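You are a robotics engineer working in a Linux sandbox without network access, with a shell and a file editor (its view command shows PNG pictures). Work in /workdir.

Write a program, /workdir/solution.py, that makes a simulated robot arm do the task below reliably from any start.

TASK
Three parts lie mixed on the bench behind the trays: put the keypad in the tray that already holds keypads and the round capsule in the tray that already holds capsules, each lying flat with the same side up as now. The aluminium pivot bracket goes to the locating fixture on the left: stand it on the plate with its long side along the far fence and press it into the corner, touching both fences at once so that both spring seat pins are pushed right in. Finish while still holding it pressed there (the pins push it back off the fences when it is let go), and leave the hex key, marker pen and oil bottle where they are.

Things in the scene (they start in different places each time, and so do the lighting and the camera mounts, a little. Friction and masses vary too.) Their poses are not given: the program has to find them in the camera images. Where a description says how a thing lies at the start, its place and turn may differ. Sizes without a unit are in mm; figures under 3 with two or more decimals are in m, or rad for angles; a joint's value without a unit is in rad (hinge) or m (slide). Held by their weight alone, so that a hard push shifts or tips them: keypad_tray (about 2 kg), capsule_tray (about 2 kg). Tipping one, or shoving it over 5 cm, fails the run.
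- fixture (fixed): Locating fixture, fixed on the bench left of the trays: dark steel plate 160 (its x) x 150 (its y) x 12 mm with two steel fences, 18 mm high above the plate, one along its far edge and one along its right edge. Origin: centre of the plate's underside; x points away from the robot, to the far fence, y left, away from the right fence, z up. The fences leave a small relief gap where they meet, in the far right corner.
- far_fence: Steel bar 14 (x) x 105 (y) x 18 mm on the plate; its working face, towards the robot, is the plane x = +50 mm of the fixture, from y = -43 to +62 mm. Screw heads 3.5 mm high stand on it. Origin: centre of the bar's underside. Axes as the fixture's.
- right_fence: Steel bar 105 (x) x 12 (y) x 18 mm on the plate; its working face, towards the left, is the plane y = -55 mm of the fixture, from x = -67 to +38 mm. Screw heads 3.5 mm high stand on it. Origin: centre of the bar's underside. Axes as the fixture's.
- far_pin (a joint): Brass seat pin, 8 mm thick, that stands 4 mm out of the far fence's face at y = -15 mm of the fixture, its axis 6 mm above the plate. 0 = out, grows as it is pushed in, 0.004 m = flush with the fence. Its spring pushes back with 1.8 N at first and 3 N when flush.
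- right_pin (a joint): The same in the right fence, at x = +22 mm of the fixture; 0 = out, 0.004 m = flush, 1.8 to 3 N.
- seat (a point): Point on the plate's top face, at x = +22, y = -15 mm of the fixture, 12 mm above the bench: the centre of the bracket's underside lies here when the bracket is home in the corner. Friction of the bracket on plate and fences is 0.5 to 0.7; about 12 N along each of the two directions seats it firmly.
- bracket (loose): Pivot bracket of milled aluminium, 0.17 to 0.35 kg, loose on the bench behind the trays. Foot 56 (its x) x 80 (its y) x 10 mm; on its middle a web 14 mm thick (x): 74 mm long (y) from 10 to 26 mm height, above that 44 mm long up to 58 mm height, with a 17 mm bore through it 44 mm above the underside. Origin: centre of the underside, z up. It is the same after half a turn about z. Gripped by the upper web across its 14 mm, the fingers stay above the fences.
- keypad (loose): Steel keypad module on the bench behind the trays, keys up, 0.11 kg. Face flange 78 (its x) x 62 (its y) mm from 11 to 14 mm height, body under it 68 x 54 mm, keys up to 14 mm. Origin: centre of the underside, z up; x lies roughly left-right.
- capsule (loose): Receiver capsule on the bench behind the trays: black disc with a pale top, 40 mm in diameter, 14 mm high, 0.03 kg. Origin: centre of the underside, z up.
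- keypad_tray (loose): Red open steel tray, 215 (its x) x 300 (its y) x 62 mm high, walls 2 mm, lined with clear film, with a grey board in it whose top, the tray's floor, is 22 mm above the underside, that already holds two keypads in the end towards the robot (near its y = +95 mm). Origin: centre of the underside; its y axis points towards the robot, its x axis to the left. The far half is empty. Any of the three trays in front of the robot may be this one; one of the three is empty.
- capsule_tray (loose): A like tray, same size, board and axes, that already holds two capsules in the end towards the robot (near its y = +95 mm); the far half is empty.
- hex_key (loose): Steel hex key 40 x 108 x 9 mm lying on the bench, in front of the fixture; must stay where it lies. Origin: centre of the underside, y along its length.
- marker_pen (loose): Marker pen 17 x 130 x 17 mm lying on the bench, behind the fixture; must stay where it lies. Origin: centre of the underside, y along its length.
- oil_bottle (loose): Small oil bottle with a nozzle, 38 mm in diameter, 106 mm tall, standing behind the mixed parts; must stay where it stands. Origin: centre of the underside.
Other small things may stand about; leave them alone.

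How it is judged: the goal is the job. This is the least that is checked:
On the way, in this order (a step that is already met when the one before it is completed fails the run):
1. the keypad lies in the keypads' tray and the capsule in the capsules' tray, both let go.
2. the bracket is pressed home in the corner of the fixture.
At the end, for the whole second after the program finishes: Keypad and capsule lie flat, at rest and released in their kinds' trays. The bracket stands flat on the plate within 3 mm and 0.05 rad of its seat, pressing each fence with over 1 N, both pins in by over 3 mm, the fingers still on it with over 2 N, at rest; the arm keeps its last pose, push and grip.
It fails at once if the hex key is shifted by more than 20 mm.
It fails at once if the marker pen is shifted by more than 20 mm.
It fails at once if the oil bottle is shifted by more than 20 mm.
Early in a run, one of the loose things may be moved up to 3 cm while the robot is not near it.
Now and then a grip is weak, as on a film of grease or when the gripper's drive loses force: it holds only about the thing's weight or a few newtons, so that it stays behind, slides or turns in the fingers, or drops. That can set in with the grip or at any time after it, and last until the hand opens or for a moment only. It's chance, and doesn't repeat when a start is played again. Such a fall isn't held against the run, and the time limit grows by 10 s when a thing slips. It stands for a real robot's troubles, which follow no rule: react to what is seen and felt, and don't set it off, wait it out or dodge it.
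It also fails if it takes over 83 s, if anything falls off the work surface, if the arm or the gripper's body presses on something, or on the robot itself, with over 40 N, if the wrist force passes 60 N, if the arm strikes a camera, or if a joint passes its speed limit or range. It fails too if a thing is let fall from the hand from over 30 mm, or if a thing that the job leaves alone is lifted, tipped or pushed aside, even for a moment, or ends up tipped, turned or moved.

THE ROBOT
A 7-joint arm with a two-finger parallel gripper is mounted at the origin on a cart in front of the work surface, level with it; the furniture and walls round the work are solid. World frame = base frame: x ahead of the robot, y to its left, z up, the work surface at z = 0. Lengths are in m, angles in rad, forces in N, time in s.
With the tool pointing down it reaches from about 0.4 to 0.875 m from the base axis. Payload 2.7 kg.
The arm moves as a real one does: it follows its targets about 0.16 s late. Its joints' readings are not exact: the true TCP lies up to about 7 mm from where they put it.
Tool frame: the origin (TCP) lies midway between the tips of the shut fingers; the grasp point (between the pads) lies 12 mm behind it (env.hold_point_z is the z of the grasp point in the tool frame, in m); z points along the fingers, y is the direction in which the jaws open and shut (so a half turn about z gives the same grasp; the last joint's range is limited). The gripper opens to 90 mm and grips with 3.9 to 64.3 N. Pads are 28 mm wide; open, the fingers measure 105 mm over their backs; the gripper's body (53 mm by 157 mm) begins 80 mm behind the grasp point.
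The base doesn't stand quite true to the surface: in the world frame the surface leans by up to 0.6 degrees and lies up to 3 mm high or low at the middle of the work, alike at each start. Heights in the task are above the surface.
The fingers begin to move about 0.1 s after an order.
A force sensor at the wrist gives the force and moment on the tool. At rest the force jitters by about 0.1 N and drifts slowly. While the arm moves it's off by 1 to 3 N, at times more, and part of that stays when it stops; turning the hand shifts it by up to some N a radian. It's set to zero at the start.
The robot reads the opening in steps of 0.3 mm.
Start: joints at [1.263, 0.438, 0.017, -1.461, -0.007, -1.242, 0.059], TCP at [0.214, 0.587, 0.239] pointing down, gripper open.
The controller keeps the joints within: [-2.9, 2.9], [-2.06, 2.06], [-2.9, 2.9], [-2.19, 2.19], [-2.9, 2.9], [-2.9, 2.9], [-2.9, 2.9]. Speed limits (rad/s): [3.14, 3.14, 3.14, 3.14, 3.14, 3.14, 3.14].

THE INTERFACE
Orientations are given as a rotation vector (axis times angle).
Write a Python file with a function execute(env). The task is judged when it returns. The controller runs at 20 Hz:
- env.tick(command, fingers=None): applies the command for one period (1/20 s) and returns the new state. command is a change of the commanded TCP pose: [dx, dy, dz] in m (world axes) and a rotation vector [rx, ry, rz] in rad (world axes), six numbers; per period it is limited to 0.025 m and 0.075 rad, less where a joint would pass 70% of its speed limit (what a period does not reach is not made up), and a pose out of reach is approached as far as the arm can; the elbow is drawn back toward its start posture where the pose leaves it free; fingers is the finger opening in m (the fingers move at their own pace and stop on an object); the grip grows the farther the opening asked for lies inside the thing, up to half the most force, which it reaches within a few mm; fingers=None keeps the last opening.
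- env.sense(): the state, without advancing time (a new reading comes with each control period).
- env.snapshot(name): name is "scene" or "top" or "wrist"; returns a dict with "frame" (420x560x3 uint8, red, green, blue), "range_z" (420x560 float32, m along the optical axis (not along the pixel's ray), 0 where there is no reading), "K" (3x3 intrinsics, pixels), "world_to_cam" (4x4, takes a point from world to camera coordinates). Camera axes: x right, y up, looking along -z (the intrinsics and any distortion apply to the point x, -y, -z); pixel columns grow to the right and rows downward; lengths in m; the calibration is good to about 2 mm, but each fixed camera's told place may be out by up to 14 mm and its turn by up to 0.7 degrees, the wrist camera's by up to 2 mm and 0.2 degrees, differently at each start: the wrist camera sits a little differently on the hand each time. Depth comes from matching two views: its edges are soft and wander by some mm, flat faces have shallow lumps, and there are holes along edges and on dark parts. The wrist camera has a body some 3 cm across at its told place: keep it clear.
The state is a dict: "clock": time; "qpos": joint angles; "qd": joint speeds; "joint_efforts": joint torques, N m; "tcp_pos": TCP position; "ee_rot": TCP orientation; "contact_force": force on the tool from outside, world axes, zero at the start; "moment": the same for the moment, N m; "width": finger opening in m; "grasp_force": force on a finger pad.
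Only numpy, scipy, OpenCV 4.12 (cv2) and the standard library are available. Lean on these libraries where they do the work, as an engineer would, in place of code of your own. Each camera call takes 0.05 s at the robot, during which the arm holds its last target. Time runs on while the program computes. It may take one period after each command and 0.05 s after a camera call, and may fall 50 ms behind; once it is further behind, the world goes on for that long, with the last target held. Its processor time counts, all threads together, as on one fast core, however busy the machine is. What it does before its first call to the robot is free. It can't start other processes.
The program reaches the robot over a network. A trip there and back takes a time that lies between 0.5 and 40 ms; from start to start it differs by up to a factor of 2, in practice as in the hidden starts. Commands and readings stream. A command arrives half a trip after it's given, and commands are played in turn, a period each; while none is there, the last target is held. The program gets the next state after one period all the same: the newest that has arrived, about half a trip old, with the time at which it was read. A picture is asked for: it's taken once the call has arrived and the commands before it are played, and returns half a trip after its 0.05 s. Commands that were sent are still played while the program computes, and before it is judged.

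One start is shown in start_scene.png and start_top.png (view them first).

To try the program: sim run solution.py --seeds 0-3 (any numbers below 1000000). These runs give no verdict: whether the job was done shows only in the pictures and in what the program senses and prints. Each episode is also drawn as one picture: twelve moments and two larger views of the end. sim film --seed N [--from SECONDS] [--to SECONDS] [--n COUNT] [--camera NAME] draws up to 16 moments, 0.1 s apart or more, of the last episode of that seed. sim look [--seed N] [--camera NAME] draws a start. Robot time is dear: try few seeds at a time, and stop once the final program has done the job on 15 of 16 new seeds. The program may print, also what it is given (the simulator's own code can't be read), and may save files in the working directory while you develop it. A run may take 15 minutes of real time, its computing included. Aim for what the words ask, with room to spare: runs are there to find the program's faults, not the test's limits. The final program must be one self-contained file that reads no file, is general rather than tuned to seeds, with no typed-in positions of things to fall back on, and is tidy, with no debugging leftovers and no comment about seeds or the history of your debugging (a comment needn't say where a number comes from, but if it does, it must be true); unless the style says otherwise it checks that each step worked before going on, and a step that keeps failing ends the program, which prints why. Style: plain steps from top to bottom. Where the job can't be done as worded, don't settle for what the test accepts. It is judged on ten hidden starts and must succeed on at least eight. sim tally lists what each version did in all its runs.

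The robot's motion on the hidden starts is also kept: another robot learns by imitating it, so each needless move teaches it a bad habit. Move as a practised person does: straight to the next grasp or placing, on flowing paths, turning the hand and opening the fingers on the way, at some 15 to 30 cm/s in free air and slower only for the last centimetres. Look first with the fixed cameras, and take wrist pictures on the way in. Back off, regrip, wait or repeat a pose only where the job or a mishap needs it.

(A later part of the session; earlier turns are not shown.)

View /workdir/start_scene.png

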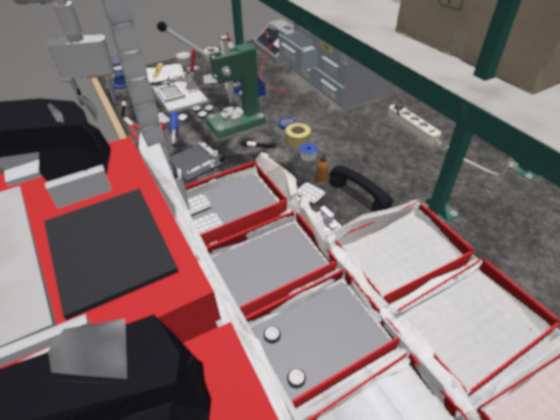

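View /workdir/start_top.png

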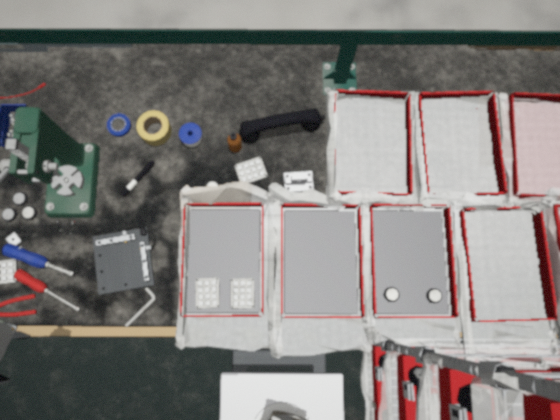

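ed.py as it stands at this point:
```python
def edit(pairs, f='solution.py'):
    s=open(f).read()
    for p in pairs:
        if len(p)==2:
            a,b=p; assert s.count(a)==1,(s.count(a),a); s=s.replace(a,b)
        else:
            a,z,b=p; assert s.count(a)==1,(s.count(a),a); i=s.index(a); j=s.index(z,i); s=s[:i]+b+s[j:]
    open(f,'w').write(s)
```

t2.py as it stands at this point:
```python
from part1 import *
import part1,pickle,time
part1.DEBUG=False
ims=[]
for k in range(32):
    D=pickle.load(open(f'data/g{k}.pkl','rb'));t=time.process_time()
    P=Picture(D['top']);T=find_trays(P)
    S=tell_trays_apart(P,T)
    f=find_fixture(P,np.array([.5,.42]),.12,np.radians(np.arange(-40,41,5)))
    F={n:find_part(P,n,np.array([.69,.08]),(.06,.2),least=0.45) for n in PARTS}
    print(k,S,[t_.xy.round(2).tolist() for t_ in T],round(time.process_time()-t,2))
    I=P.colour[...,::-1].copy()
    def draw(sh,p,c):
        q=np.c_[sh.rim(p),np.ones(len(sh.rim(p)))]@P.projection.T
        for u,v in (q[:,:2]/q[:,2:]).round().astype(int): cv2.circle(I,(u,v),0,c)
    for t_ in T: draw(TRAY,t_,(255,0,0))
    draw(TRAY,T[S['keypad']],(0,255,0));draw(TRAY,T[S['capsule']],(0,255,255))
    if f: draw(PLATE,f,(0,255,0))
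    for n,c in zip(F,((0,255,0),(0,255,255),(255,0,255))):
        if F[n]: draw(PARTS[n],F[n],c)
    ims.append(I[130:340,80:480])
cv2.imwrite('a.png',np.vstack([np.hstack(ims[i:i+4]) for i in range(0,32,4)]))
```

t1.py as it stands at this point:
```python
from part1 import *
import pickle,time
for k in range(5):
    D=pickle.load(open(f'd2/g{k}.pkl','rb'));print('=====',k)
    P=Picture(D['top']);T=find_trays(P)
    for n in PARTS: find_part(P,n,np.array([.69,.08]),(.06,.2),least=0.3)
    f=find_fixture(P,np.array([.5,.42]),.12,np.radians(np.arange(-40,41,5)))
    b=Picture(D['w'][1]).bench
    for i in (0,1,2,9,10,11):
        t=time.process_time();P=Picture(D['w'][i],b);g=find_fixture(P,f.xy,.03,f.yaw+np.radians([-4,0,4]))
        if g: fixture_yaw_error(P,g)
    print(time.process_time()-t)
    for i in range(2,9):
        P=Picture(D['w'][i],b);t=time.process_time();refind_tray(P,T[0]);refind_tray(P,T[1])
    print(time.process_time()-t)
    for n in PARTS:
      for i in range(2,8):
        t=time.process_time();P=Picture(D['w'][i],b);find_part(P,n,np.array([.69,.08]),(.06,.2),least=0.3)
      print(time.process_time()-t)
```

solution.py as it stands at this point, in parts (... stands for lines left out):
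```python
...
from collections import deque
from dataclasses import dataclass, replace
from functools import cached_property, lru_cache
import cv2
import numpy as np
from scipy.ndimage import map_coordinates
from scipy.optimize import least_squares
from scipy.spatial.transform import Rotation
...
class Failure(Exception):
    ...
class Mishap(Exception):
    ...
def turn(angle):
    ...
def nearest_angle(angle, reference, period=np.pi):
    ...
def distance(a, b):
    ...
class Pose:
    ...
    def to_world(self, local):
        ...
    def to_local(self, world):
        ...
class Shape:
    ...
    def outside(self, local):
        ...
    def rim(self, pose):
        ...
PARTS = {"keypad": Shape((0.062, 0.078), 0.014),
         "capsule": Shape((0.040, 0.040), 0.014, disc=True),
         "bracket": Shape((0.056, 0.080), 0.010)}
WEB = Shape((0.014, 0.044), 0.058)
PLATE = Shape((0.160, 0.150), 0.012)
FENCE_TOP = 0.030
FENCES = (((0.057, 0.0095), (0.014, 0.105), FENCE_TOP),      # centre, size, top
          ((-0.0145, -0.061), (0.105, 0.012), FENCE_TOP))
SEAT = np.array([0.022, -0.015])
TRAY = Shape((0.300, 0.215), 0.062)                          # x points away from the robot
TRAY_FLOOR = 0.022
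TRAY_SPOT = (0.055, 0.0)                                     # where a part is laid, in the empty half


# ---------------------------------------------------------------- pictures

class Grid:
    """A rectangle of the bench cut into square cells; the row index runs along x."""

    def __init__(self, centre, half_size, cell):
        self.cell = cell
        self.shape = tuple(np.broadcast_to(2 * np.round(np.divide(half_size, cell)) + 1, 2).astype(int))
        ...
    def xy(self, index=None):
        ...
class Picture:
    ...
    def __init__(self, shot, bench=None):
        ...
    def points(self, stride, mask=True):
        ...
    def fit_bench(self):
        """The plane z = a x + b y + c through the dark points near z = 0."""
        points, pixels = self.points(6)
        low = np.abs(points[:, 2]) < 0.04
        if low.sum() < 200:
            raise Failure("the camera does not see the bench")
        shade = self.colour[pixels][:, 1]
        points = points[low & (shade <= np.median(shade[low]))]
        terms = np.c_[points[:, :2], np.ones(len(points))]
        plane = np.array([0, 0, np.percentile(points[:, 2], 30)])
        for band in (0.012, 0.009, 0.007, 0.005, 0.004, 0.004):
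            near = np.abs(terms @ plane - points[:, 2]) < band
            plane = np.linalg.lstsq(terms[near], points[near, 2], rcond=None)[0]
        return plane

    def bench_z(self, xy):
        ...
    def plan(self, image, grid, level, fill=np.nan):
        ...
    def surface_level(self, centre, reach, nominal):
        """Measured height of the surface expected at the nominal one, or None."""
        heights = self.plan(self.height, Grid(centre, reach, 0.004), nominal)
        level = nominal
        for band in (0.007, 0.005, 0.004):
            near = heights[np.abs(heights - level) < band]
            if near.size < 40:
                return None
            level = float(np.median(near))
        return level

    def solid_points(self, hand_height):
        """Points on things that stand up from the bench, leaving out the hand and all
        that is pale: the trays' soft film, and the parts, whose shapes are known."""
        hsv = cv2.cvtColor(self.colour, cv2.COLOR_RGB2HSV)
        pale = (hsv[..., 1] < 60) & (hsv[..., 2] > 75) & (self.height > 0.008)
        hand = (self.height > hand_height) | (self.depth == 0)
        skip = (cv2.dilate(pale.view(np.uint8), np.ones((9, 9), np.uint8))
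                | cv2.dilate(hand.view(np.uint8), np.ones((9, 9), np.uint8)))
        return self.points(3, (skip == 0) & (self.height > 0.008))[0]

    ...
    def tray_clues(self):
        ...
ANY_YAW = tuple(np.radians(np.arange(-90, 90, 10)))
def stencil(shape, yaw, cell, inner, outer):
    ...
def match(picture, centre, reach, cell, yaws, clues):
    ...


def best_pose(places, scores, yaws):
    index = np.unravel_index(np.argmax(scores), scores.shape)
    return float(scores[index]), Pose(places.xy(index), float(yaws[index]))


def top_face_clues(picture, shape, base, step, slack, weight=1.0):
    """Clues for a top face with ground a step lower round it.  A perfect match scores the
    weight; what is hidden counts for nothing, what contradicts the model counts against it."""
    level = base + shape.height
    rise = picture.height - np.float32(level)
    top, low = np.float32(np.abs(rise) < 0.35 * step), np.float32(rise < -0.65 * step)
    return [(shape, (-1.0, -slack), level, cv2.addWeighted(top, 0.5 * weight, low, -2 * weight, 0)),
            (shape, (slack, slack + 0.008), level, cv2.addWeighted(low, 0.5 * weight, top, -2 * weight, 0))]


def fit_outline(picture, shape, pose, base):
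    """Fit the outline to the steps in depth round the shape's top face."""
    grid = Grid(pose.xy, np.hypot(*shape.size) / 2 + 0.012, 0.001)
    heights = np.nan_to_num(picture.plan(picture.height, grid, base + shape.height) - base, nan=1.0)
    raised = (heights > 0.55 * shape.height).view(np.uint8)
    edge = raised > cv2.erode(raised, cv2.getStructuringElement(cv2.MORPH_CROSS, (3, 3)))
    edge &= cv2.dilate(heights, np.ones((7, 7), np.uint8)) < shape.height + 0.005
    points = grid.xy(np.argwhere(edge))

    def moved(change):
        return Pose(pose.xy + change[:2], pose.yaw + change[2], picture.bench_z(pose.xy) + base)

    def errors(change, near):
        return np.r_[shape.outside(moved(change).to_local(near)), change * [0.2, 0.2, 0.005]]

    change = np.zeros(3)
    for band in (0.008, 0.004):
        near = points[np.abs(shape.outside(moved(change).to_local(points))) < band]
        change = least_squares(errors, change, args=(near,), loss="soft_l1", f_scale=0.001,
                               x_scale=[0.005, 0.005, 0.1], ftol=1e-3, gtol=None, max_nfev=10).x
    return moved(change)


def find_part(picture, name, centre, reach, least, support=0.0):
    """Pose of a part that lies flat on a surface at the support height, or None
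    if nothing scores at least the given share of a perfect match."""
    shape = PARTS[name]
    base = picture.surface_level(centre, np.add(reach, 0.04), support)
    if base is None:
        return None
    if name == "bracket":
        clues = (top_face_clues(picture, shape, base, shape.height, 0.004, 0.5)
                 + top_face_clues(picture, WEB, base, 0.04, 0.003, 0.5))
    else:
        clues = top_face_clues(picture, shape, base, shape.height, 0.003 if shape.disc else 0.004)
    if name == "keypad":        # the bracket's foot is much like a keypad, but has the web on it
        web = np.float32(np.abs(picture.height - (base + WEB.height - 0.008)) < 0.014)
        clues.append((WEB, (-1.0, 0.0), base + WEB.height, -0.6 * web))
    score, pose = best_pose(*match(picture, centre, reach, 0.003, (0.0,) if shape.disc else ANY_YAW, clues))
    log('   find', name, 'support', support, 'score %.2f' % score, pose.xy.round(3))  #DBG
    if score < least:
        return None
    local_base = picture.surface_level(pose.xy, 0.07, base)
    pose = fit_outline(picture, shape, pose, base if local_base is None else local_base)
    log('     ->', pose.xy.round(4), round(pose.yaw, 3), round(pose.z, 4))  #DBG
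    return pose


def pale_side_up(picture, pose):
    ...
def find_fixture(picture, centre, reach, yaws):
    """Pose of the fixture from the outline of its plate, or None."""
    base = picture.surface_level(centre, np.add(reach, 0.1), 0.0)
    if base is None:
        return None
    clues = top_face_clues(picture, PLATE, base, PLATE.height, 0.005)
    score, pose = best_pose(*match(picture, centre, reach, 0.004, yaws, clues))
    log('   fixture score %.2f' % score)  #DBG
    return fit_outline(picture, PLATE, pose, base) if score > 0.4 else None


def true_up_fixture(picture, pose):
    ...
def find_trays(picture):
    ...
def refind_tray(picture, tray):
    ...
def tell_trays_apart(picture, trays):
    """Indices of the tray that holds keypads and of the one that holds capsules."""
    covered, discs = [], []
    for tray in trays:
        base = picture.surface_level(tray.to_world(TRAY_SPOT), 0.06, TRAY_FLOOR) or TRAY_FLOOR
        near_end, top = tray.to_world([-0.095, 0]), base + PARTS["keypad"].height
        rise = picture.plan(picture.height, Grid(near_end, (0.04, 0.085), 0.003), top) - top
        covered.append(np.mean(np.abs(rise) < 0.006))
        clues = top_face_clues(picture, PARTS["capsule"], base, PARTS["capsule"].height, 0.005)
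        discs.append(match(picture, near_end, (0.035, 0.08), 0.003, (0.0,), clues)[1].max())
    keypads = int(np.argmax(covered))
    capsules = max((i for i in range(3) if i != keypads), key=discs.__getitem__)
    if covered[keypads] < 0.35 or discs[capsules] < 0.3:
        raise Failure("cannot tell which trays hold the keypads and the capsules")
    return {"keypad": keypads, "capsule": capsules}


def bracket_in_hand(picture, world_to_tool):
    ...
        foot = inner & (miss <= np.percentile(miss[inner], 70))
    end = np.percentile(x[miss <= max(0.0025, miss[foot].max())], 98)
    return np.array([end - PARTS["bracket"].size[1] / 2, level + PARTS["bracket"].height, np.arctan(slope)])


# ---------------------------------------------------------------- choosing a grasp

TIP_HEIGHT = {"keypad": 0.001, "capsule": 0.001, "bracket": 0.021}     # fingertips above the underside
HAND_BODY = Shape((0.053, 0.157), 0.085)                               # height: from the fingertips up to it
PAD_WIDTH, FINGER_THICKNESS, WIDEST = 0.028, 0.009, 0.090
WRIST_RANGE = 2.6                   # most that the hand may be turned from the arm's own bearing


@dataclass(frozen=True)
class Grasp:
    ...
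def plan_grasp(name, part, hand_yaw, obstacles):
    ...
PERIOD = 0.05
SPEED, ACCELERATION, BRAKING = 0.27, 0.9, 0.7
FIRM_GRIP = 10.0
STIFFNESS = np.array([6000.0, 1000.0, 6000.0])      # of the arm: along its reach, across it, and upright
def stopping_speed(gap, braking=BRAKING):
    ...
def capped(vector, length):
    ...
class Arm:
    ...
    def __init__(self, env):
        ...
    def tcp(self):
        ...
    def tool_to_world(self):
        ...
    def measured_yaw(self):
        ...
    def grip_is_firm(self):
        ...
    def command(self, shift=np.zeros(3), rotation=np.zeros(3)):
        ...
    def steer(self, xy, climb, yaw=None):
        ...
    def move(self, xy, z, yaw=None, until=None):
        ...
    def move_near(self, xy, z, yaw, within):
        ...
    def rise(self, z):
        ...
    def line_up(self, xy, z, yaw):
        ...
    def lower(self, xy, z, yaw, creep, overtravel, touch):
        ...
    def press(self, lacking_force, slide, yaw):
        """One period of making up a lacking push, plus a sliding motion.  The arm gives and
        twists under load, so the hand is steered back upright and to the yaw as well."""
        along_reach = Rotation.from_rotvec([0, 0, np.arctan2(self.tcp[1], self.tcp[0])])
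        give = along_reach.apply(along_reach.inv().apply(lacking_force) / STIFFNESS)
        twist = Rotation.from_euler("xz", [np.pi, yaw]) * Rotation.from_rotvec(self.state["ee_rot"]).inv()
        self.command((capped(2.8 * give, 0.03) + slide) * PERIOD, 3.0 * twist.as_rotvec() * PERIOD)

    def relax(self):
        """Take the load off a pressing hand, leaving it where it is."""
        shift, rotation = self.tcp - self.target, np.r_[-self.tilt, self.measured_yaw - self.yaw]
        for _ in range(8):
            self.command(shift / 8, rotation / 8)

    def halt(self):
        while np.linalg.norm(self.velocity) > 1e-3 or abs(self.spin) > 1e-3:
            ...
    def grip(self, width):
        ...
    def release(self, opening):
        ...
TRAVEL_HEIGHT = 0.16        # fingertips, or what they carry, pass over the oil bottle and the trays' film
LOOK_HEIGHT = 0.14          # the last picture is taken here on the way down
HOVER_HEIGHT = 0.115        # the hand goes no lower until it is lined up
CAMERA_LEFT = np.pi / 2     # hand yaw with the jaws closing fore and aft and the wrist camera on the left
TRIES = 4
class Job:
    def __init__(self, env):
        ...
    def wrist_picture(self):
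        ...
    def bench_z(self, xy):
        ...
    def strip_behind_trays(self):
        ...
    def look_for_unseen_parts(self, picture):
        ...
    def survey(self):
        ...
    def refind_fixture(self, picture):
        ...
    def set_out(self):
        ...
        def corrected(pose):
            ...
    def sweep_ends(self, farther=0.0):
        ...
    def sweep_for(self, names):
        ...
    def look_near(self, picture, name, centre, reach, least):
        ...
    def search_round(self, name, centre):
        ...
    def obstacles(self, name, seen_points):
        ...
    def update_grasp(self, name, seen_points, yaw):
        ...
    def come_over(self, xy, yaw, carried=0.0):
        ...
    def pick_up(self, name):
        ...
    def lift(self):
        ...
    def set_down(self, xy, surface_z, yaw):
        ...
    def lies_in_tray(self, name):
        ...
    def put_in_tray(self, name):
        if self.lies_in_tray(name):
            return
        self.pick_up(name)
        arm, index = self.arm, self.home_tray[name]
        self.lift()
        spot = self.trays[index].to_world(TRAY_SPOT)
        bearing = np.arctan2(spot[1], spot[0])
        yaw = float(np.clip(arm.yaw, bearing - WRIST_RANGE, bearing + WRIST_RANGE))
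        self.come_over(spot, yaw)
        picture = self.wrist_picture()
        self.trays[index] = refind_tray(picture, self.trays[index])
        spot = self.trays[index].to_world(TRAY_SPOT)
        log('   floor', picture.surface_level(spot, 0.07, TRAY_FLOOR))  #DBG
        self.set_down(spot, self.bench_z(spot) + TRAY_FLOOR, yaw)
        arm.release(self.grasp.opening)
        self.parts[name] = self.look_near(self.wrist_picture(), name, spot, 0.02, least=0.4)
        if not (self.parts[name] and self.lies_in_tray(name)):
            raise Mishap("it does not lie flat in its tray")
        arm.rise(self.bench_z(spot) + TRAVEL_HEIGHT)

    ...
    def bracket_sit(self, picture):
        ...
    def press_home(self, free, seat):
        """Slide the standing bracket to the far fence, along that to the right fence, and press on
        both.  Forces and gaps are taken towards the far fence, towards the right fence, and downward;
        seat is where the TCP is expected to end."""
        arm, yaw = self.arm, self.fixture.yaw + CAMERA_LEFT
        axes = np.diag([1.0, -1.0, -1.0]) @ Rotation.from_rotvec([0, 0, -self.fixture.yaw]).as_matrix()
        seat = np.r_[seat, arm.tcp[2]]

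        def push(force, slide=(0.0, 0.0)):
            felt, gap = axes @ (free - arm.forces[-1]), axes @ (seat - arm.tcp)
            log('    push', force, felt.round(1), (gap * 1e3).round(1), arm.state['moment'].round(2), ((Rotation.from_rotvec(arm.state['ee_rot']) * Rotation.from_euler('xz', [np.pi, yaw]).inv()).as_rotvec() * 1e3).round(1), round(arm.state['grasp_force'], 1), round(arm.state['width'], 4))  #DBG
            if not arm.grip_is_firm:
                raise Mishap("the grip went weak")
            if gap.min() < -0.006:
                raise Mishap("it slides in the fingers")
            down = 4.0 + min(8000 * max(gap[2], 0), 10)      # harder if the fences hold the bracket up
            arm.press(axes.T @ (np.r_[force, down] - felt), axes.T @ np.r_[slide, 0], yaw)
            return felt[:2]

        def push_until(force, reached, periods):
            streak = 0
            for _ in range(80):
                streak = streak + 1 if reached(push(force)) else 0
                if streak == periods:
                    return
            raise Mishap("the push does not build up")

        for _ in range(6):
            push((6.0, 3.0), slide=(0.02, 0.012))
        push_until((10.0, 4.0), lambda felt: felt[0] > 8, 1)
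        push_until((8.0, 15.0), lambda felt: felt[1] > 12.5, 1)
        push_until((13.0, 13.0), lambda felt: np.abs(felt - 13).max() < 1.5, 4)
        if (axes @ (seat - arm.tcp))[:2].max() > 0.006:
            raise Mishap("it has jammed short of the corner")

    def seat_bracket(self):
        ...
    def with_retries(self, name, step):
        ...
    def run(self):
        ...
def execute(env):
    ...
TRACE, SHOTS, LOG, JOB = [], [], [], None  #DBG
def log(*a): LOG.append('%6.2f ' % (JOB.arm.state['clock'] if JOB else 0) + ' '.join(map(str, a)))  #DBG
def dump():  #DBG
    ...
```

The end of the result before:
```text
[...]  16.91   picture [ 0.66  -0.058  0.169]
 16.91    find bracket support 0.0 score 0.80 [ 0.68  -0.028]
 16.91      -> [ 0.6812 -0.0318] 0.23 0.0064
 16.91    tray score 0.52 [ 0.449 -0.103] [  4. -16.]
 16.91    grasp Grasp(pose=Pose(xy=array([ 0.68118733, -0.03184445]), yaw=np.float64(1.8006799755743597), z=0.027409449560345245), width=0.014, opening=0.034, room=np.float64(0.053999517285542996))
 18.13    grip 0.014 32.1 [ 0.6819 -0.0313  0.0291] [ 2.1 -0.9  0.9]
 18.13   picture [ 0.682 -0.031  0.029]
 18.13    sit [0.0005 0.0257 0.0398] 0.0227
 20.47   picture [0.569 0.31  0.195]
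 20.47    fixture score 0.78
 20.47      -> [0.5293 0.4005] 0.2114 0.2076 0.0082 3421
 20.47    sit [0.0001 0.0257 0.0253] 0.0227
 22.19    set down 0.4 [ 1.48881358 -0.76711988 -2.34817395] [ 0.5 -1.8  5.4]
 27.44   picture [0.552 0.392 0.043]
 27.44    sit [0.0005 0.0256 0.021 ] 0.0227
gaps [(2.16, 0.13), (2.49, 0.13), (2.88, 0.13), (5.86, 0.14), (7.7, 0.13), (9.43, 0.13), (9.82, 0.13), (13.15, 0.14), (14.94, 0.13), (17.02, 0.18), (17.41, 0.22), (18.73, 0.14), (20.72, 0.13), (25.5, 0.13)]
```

```bash
cd /workdir; grep push runs/1.txt | awk 'NR%3==0'; python3 - <<'E'
from solution import *
import pickle
for k,ks in ((0,dict(keypad=(2,[.68,.228]),capsule=(6,[.713,-.086]),bracket=(10,[.669,.031]))),(1,dict(keypad=(2,[.693,.1905]),capsule=(6,[.69,.074]),bracket=(10,[.681,-.032])))):
  D=pickle.load(open(f'runs/{k}.pkl','rb'))
  for n,(i,c) in ks.items():
    P=Picture(D['shots'][i][0],D['bench']);c=np.array(c);b=P.surface_level(c,.07,0)
    top=.058 if n=='bracket' else .014
    print(n,np.nanpercentile(P.plan(P.height,Grid(c,(.003,.015) if n=='bracket' else .011,.001),top),[20,50,80])-b, np.nanmedian(P.plan(P.height,Grid(c+[.018,0],(.004,.012),.001),.01))-b)
  P=Picture(D['shots'][0][0],D['bench']);print('plate',P.surface_level(D['fixture']['xy'],.03,.011)-P.surface_level(D['fixture']['xy'],.13,0))
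E
```

```text
 22.29     push (6.0, 3.0) [ 0.  -0.2  7.5] [ 9.2 10.1 -0. ] [ 0.25 -0.04  0.03] [ 0.1 -1.8  0.6] 32.1 0.014
 22.44     push (6.0, 3.0) [ 1.9 -0.2  9.6] [ 9.1  9.9 -0.1] [0.09 0.27 0.04] [ 0.9 -1.1  3.9] 32.1 0.014
 22.59     push (10.0, 4.0) [0.9 0.4 6.4] [ 6.4  9.  -0. ] [0.28 0.13 0.04] [ 1.4 -0.3  6.5] 32.1 0.014
 22.74     push (10.0, 4.0) [3.9 2.9 6.8] [4.1 6.1 0.1] [0.7  0.8  0.03] [0.5 3.1 3.4] 32.1 0.014
 22.89     push (10.0, 4.0) [3.7 3.1 5.6] [2.1 3.6 0.1] [0.82 0.97 0.01] [ 0.7  4.1 -0.9] 32.1 0.014
 23.04     push (10.0, 4.0) [5.2 5.2 6.4] [1.4 2.6 0.1] [1.03 1.32 0.08] [ 0.7  4.  -2.2] 32.1 0.014
 23.19     push (10.0, 4.0) [6.7 6.9 6.9] [1.4 2.3 0.1] [1.28 1.66 0.1 ] [ 1.2  4.4 -2. ] 32.1 0.014
 23.34     push (10.0, 4.0) [7.4 9.3 6.6] [1.4 2.3 0.1] [1.71 1.91 0.15] [ 1.8  4.7 -2.4] 32.1 0.014
 23.49     push (10.0, 4.0) [6.2 9.7 5.1] [1.4 2.3 0.1] [1.88 1.7  0.17] [ 1.6  4.4 -2.7] 32.1 0.014
 23.64     push (10.0, 4.0) [3.6 7.9 3. ] [1.5 2.3 0.1] [1.78 1.12 0.11] [-0.3  3.  -2.3] 32.1 0.014
 23.79     push (10.0, 4.0) [4.7 6.  4.6] [1.5 2.3 0.1] [1.49 1.23 0.13] [-1.8  1.7 -2.8] 32.1 0.014
 23.94     push (10.0, 4.0) [5.8 6.  5.9] [1.5 2.3 0.1] [1.47 1.44 0.1 ] [-2.5  0.9 -2.6] 32.1 0.014
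 24.09     push (10.0, 4.0) [6.9 6.2 6.4] [1.5 2.4 0.1] [1.46 1.68 0.1 ] [-2.7  0.6 -2.5] 32.1 0.014
 24.24     push (10.0, 4.0) [7.5 6.3 6.4] [1.5 2.3 0.1] [ 1.45  1.86 -0.03] [-2.8  0.4 -1.2] 32.1 0.014
 24.39     push (10.0, 4.0) [7.7 5.8 6.7] [1.5 2.4 0.1] [ 1.29  1.86 -0.08] [-2.3  0.5 -0.6] 32.1 0.014
 24.54     push (10.0, 4.0) [7.8 5.5 7.1] [1.5 2.4 0.1] [ 1.15  1.86 -0.1 ] [-1.8  0.5 -0.4] 32.1 0.014
 24.69     push (10.0, 4.0) [7.6 5.3 7. ] [1.5 2.4 0.1] [ 1.05  1.84 -0.1 ] [-1.4  0.6 -0.3] 32.1 0.014
 24.84     push (10.0, 4.0) [7.6 5.  6.6] [1.5 2.4 0.1] [ 1.    1.82 -0.1 ] [-1.   0.5 -0.2] 32.1 0.014
 24.99     push (10.0, 4.0) [7.5 5.  6.2] [1.5 2.4 0.1] [ 0.98  1.8  -0.11] [-0.6  0.5 -0.1] 32.1 0.014
 25.14     push (10.0, 4.0) [7.4 5.2 5.4] [1.5 2.4 0.1] [ 0.98  1.76 -0.11] [-0.4  0.5 -0.1] 32.1 0.014
 25.29     push (8.0, 15.0) [7.  5.  2.5] [1.5 2.4 0.1] [ 0.96  1.73 -0.11] [-0.1  0.6 -0.1] 32.1 0.014
 25.44     push (8.0, 15.0) [7.  5.8 2.5] [1.5 2.4 0.1] [ 1.08  1.78 -0.2 ] [0.4 0.7 0.9] 32.1 0.014
 25.59     push (8.0, 15.0) [8.4 6.4 3.9] [1.5 2.4 0.1] [ 1.08  2.14 -0.36] [1.2 1.  4. ] 32.2 0.014
 25.74     push (8.0, 15.0) [10.9  9.9  8.3] [1.5 2.4 0.1] [ 1.58  2.74 -0.43] [3.  2.1 5.6] 32.2 0.014
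 25.89     push (8.0, 15.0) [11.4 12.1 11.6] [1.5 2.4 0.1] [ 1.95  2.98 -0.46] [4.4 3.  5.8] 32.2 0.014
 26.04     push (13.0, 13.0) [12.8 14.5 12.6] [1.5 2.3 0.1] [ 2.38  3.39 -0.38] [4.9 3.1 4.9] 32.2 0.014
 26.19     push (13.0, 13.0) [13.  17.8 12.6] [1.4 2.3 0.1] [ 3.12  3.59 -0.25] [5.4 3.3 3.1] 32.2 0.014
 26.34     push (13.0, 13.0) [11.2 16.7  5.4] [1.4 2.2 0.2] [3.09 3.18 0.02] [ 4.6  2.5 -0.6] 32.1 0.014
 26.49     push (13.0, 13.0) [ 8.7 13.8 -2.7] [1.4 2.2 0.2] [2.75 2.59 0.29] [ 3.   0.6 -3.7] 32.2 0.014
 26.64     push (13.0, 13.0) [ 9.8 12.5  1.5] [1.5 2.3 0.2] [2.52 2.75 0.39] [ 1.6 -0.2 -5. ] 32.2 0.014
 26.79     push (13.0, 13.0) [14.  12.1  6.9] [1.4 2.3 0.1] [2.06 3.61 0.36] [ 1.2 -0.1 -5. ] 32.2 0.014
 26.94     push (13.0, 13.0) [15.6 11.6  8.1] [1.4 2.3 0.1] [1.88 3.9  0.36] [ 1.2 -0.  -4.8] 32.2 0.014
 27.09     push (13.0, 13.0) [15.5 11.6  8.1] [1.4 2.3 0.1] [1.89 3.89 0.19] [ 1.2 -0.  -3.4] 32.2 0.014
 27.24     push (13.0, 13.0) [14.4 12.1  6.9] [1.4 2.3 0.1] [2.04 3.67 0.06] [ 1.2  0.  -2.2] 32.2 0.014
 27.39     push (13.0, 13.0) [13.9 12.3  6.9] [1.4 2.3 0.1] [ 2.08  3.61 -0.03] [ 1.2  0.  -1.4] 32.2 0.014
keypad [0.01158531 0.01240438 0.0145405 ] 0.014261804
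capsule [0.01221043 0.01246223 0.01273181] 0.0057890783
bracket [0.05492241 0.05515326 0.05535908] 0.0074839024
plate 0.009398576978128403
keypad [0.01184194 0.01261374 0.01453679] 0.0145738805
capsule [0.01206359 0.01229102 0.0125349 ] 0.003215681
bracket [0.05482938 0.05513526 0.05547863] 0.007959143
plate 0.009477373212575912
```

```bash
cd /workdir; python3 - <<'E'
from ed import edit
edit([
('''TRAY_FLOOR = 0.022
''','''TRAY_FLOOR = 0.022
BENCH_SKIN = 0.0028                                          # the bench looks this much higher than things stand
'''),
('''        """The plane z = a x + b y + c through the dark points near z = 0."""''','''        """The plane z = a x + b y + c that things stand on, from the dark points near z = 0."""'''),
('''        return plane

''','''        return plane - [0, 0, BENCH_SKIN]

'''),
('''        """Measured height of the surface expected at the nominal one, or None."""
''','    def solid_points','''        """Measured height of the surface expected at the nominal one (0: the bench), or None."""
        heights = self.plan(self.height, Grid(centre, reach, 0.004), nominal) - skin(nominal)
        level = nominal
        for band in (0.007, 0.005, 0.004):
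            near = heights[np.abs(heights - level) < band]
            if near.size < 40:
                return None
            level = float(np.median(near))
        return level

'''),
('''# ---------------------------------------------------------------- pictures
''','''def skin(level):
    """How much higher the surface at this level looks than things stand on it."""
    return BENCH_SKIN if level < PLATE.height * 0.6 else 0.0


# ---------------------------------------------------------------- pictures
'''),
('(self.height > 0.008)\n        hand','(self.height > 0.009)\n        hand'),
('(skip == 0) & (self.height > 0.008)','(skip == 0) & (self.height > 0.009)'),
('def top_face_clues','''    return [(shape, (-1.0, -slack)''','''def top_face_clues(picture, shape, base, slack, weight=1.0):
    """Clues for a top face with lower ground round it.  A perfect match scores the weight;
    what is hidden counts for nothing, what contradicts the model counts against it."""
    level, step = base + shape.height, shape.height - skin(base)
    rise = picture.height - np.float32(level)
    top = np.float32((rise > -0.4 * step) & (rise < 0.006))
    low = np.float32(rise < -0.6 * step)
'''),
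('raised = (heights > 0.55 * shape.height)','raised = (heights > 0.55 * shape.height + 0.45 * skin(base))'),
('< shape.height + 0.005\n','< shape.height + 0.006\n'),
('base, shape.height, 0.004, 0.5)','base, 0.004, 0.5)'),
('WEB, base, 0.04, 0.003, 0.5)','WEB, base, 0.003, 0.5)'),
('base, shape.height, 0.003 if','base, 0.003 if'),
('base, PLATE.height, 0.005)','base, 0.005)'),
('base, PARTS["capsule"].height, 0.005)','base, 0.005)'),
('''    local_base = picture.surface_level(pose.xy, 0.07, base)
''','''    local_base = picture.surface_level(pose.xy, 0.07, support)
'''),
('{"keypad": 0.001, "capsule": 0.001, "bracket": 0.021}','{"keypad": 0.003, "capsule": 0.003, "bracket": 0.023}'),
('''        log('   floor', picture.surface_level(spot, 0.07, TRAY_FLOOR))  #DBG
''',''),
('''upright
''','''upright
TWIST = np.array([0.85, 0.0, 0.63])                 # rad about those axes for each m that it gives across
'''),
('''        give = along_reach.apply(''','    def relax','''        give = capped(2.8 * along_reach.inv().apply(lacking_force) / STIFFNESS, 0.035)
        askew = Rotation.from_euler("xz", [np.pi, yaw]) * Rotation.from_rotvec(self.state["ee_rot"]).inv()
        self.command((along_reach.apply(give) + slide) * PERIOD,
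                     (along_reach.apply(TWIST * give[1]) + 1.5 * askew.as_rotvec()) * PERIOD)

'''),
('''min(8000 * max(gap[2], 0), 10)''','''min(8000 * max(gap[2] - 0.0003, 0), 10)'''),
('''        for _ in range(6):
            push((6.0''','''        if (axes @ (seat''','''        for _ in range(8):
            push((5.0, 2.0), slide=(0.022, 0.006))
        push_until((7.0, 16.0), lambda felt: felt[0] > 4 and felt[1] > 12.5, 1)
        push_until((14.0, 14.0), lambda felt: 11 < felt.min() and felt.max() < 18, 4)
'''),
])
E
cat > t2.py <<'E'
from solution import *
import solution,pickle,time
ims=[]
for k in range(32):
    D=pickle.load(open(f'data/g{k}.pkl','rb'));solution.LOG.clear()
    P=Picture(D['top']);T=find_trays(P);S=tell_trays_apart(P,T)
    J=Job.__new__(Job);J.trays=T;J.parts=dict.fromkeys(PARTS);J.look_for_unseen_parts(P);F=J.parts
    f=find_fixture(P,T[0].to_world([.05,.27]),.13,tuple(np.radians(np.arange(-36,37,6))))
    print(k,[l.split('score')[1][:5] for l in solution.LOG if 'score' in l])
    I=P.colour[...,::-1].copy()
    def draw(sh,p,c):
        q=np.c_[sh.rim(p),np.ones(len(sh.rim(p)))]@P.projection.T
        for u,v in (q[:,:2]/q[:,2:]).round().astype(int): cv2.circle(I,(u,v),0,c)
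    for t_ in T: draw(TRAY,t_,(255,0,0))
    draw(TRAY,T[S['keypad']],(0,255,0));draw(TRAY,T[S['capsule']],(0,255,255))
    if f: draw(PLATE,f,(0,255,0))
    for n,c in zip(F,((0,255,0),(0,255,255),(255,0,255))):
        if F[n]: draw(PARTS[n],F[n],c)
    ims.append(I[130:340,80:480])
cv2.imwrite('a.png',np.vstack([np.hstack(ims[i:i+4]) for i in range(0,32,4)]))
for k in range(5):
    D=pickle.load(open(f'd2/g{k}.pkl','rb'));b=Picture(D['w'][1]).bench
    for n in PARTS:
      solution.LOG.clear()
      for i in range(2,8): find_part(Picture(D['w'][i],b),n,np.array([.68,.06]),(.09,.22),least=9)
      print(k,n,[l.split('score')[1] for l in solution.LOG])
E
python3 t2.py
```

View /workdir/a.png

```text
0 [' 0.71', ' 0.25', ' 0.42', ' 0.67']
1 [' 0.91', ' 0.17', ' 0.24', ' 0.66']
2 [' 0.67', ' 0.96', ' 0.41', ' 0.61']
3 [' 0.75', ' 0.74', ' 0.62', ' 0.83']
4 [' 0.28', ' 0.34', ' 0.65', ' 0.62']
5 [' 0.70', ' 0.60', ' 0.39', ' 0.69']
6 [' 0.59', ' 0.78', ' 0.65', ' 0.74']
7 [' 0.68', ' 0.85', ' 0.53', ' 0.71']
8 [' 0.65', ' 0.60', ' 0.55', ' 0.73']
9 [' 0.68', ' 0.52', ' 0.57', ' 0.77']
10 [' 0.61', ' 0.97', ' 0.39', ' 0.77']
11 [' 0.52', ' 0.65', ' 0.34', ' 0.61']
12 [' 0.87', ' 0.40', ' 0.27', ' 0.63']
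13 [' 0.78', ' 0.64', ' 0.32', ' 0.72']
14 [' 0.46', ' 0.95', ' 0.42', ' 0.52']
15 [' 0.99', ' 0.50', ' 0.45', ' 0.69']
16 [' 0.14', ' 0.90', ' 0.31', ' 0.80']
17 [' 0.67', ' 0.60', ' 0.53', ' 0.56']
18 [' 0.51', ' 0.83', ' 0.54', ' 0.71']
19 [' 0.55', ' 0.49', ' 0.67', ' 0.72']
20 [' 0.84', ' 0.56', ' 0.40', ' 0.66']
21 [' 0.64', ' 0.73', ' 0.44', ' 0.58']
22 [' 0.72', ' 0.65', ' 0.31', ' 0.73']
23 [' 0.53', ' 0.18', ' 0.74', ' 0.67']
24 [' 0.54', ' 0.37', ' 0.29', ' 0.61']
25 [' 0.49', ' 0.86', ' 0.50', ' 0.75']
26 [' 0.49', ' 0.94', ' 0.52', ' 0.55']
27 [' 0.30', ' 0.71', ' 0.54', ' 0.65']
28 [' 0.82', ' 0.63', ' 0.53', ' 0.71']
29 [' 0.70', ' 0.93', ' 0.54', ' 0.75']
30 [' 0.14', ' 0.95', ' 0.37', ' 0.77']
31 [' 0.70', ' 0.78', ' 0.62', ' 0.76']
0 keypad [' 0.20 [0.77  0.093]', ' 0.30 [ 0.689 -0.006]', ' 0.74 [ 0.686 -0.015]', ' 0.98 [ 0.686 -0.018]', ' 0.86 [ 0.686 -0.018]', ' 0.39 [0.689 0.09 ]']
0 capsule [' 0.79 [0.653 0.18 ]', ' 0.90 [0.653 0.18 ]', ' 0.90 [0.653 0.18 ]', ' 0.17 [0.626 0.012]', ' 0.91 [0.653 0.18 ]', ' 0.92 [0.653 0.183]']
0 bracket [' 0.63 [0.683 0.093]', ' 0.79 [0.683 0.09 ]', ' 0.84 [0.686 0.087]', ' 0.86 [0.683 0.087]', ' 0.85 [0.686 0.087]', ' 0.26 [0.686 0.099]']
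1 keypad [' 0.26 [0.77  0.126]', ' 0.19 [ 0.71  -0.018]', ' 0.32 [ 0.686 -0.057]', ' 1.00 [ 0.686 -0.06 ]', ' 0.50 [ 0.689 -0.057]', ' 0.27 [0.593 0.231]']
1 capsule [' 0.35 [0.65  0.078]', ' 0.61 [0.65  0.075]', ' 0.65 [0.65  0.078]', ' 0.86 [0.65  0.075]', ' 0.77 [0.65  0.075]', ' 0.36 [0.77 0.15]']
1 bracket [' 0.75 [0.662 0.204]', ' 0.79 [0.665 0.204]', ' 0.81 [0.665 0.207]', ' 0.10 [0.77  0.171]', ' 0.71 [0.665 0.201]', ' 0.83 [0.665 0.207]']
2 keypad [' 0.88 [0.68  0.228]', ' 0.82 [0.659 0.225]', ' 0.83 [0.662 0.228]', ' 0.19 [ 0.701 -0.156]', ' 0.58 [0.653 0.216]', ' 0.84 [0.659 0.228]']
2 capsule [' 0.32 [0.749 0.126]', ' 0.35 [0.755 0.024]', ' 0.34 [0.752 0.024]', ' 1.00 [ 0.713 -0.087]', ' 0.37 [0.752 0.024]', ' 0.14 [0.755 0.078]']
2 bracket [' 0.12 [0.755 0.102]', ' 0.51 [0.671 0.039]', ' 0.78 [0.671 0.033]', ' 0.79 [0.671 0.03 ]', ' 0.79 [0.671 0.033]', ' 0.09 [0.695 0.072]']
3 keypad [' 0.68 [0.65 0.24]', ' 0.74 [0.65 0.24]', ' 0.74 [0.65 0.24]', ' 0.21 [ 0.716 -0.039]', ' 0.43 [0.641 0.222]', ' 0.79 [0.65 0.24]']
3 capsule [' 0.38 [0.74  0.159]', ' 0.51 [0.647 0.096]', ' 0.52 [0.65  0.096]', ' 0.67 [0.647 0.093]', ' 0.53 [0.647 0.096]', ' 0.44 [0.647 0.099]']
3 bracket [' 0.18 [0.755 0.135]', ' 0.12 [0.59  0.093]', ' 0.40 [ 0.71  -0.027]', ' 0.85 [ 0.71  -0.036]', ' 0.61 [ 0.71  -0.027]', ' 0.18 [0.764 0.138]']
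4 keypad [' 1.00 [0.692 0.189]', ' 1.00 [0.683 0.207]', ' 1.00 [0.683 0.207]', ' 0.19 [ 0.719 -0.156]', ' 0.88 [0.686 0.201]', ' 1.00 [0.683 0.207]']
4 capsule [' 0.85 [0.689 0.078]', ' 1.00 [0.689 0.075]', ' 1.00 [0.689 0.075]', ' 1.00 [0.689 0.072]', ' 1.00 [0.689 0.075]', ' 0.30 [0.767 0.15 ]']
4 bracket [' 0.23 [0.593 0.255]', ' 0.33 [0.59  0.255]', ' 0.30 [0.59  0.249]', ' 0.84 [ 0.683 -0.03 ]', ' 0.52 [ 0.68  -0.024]', ' 0.18 [0.602 0.216]']
```

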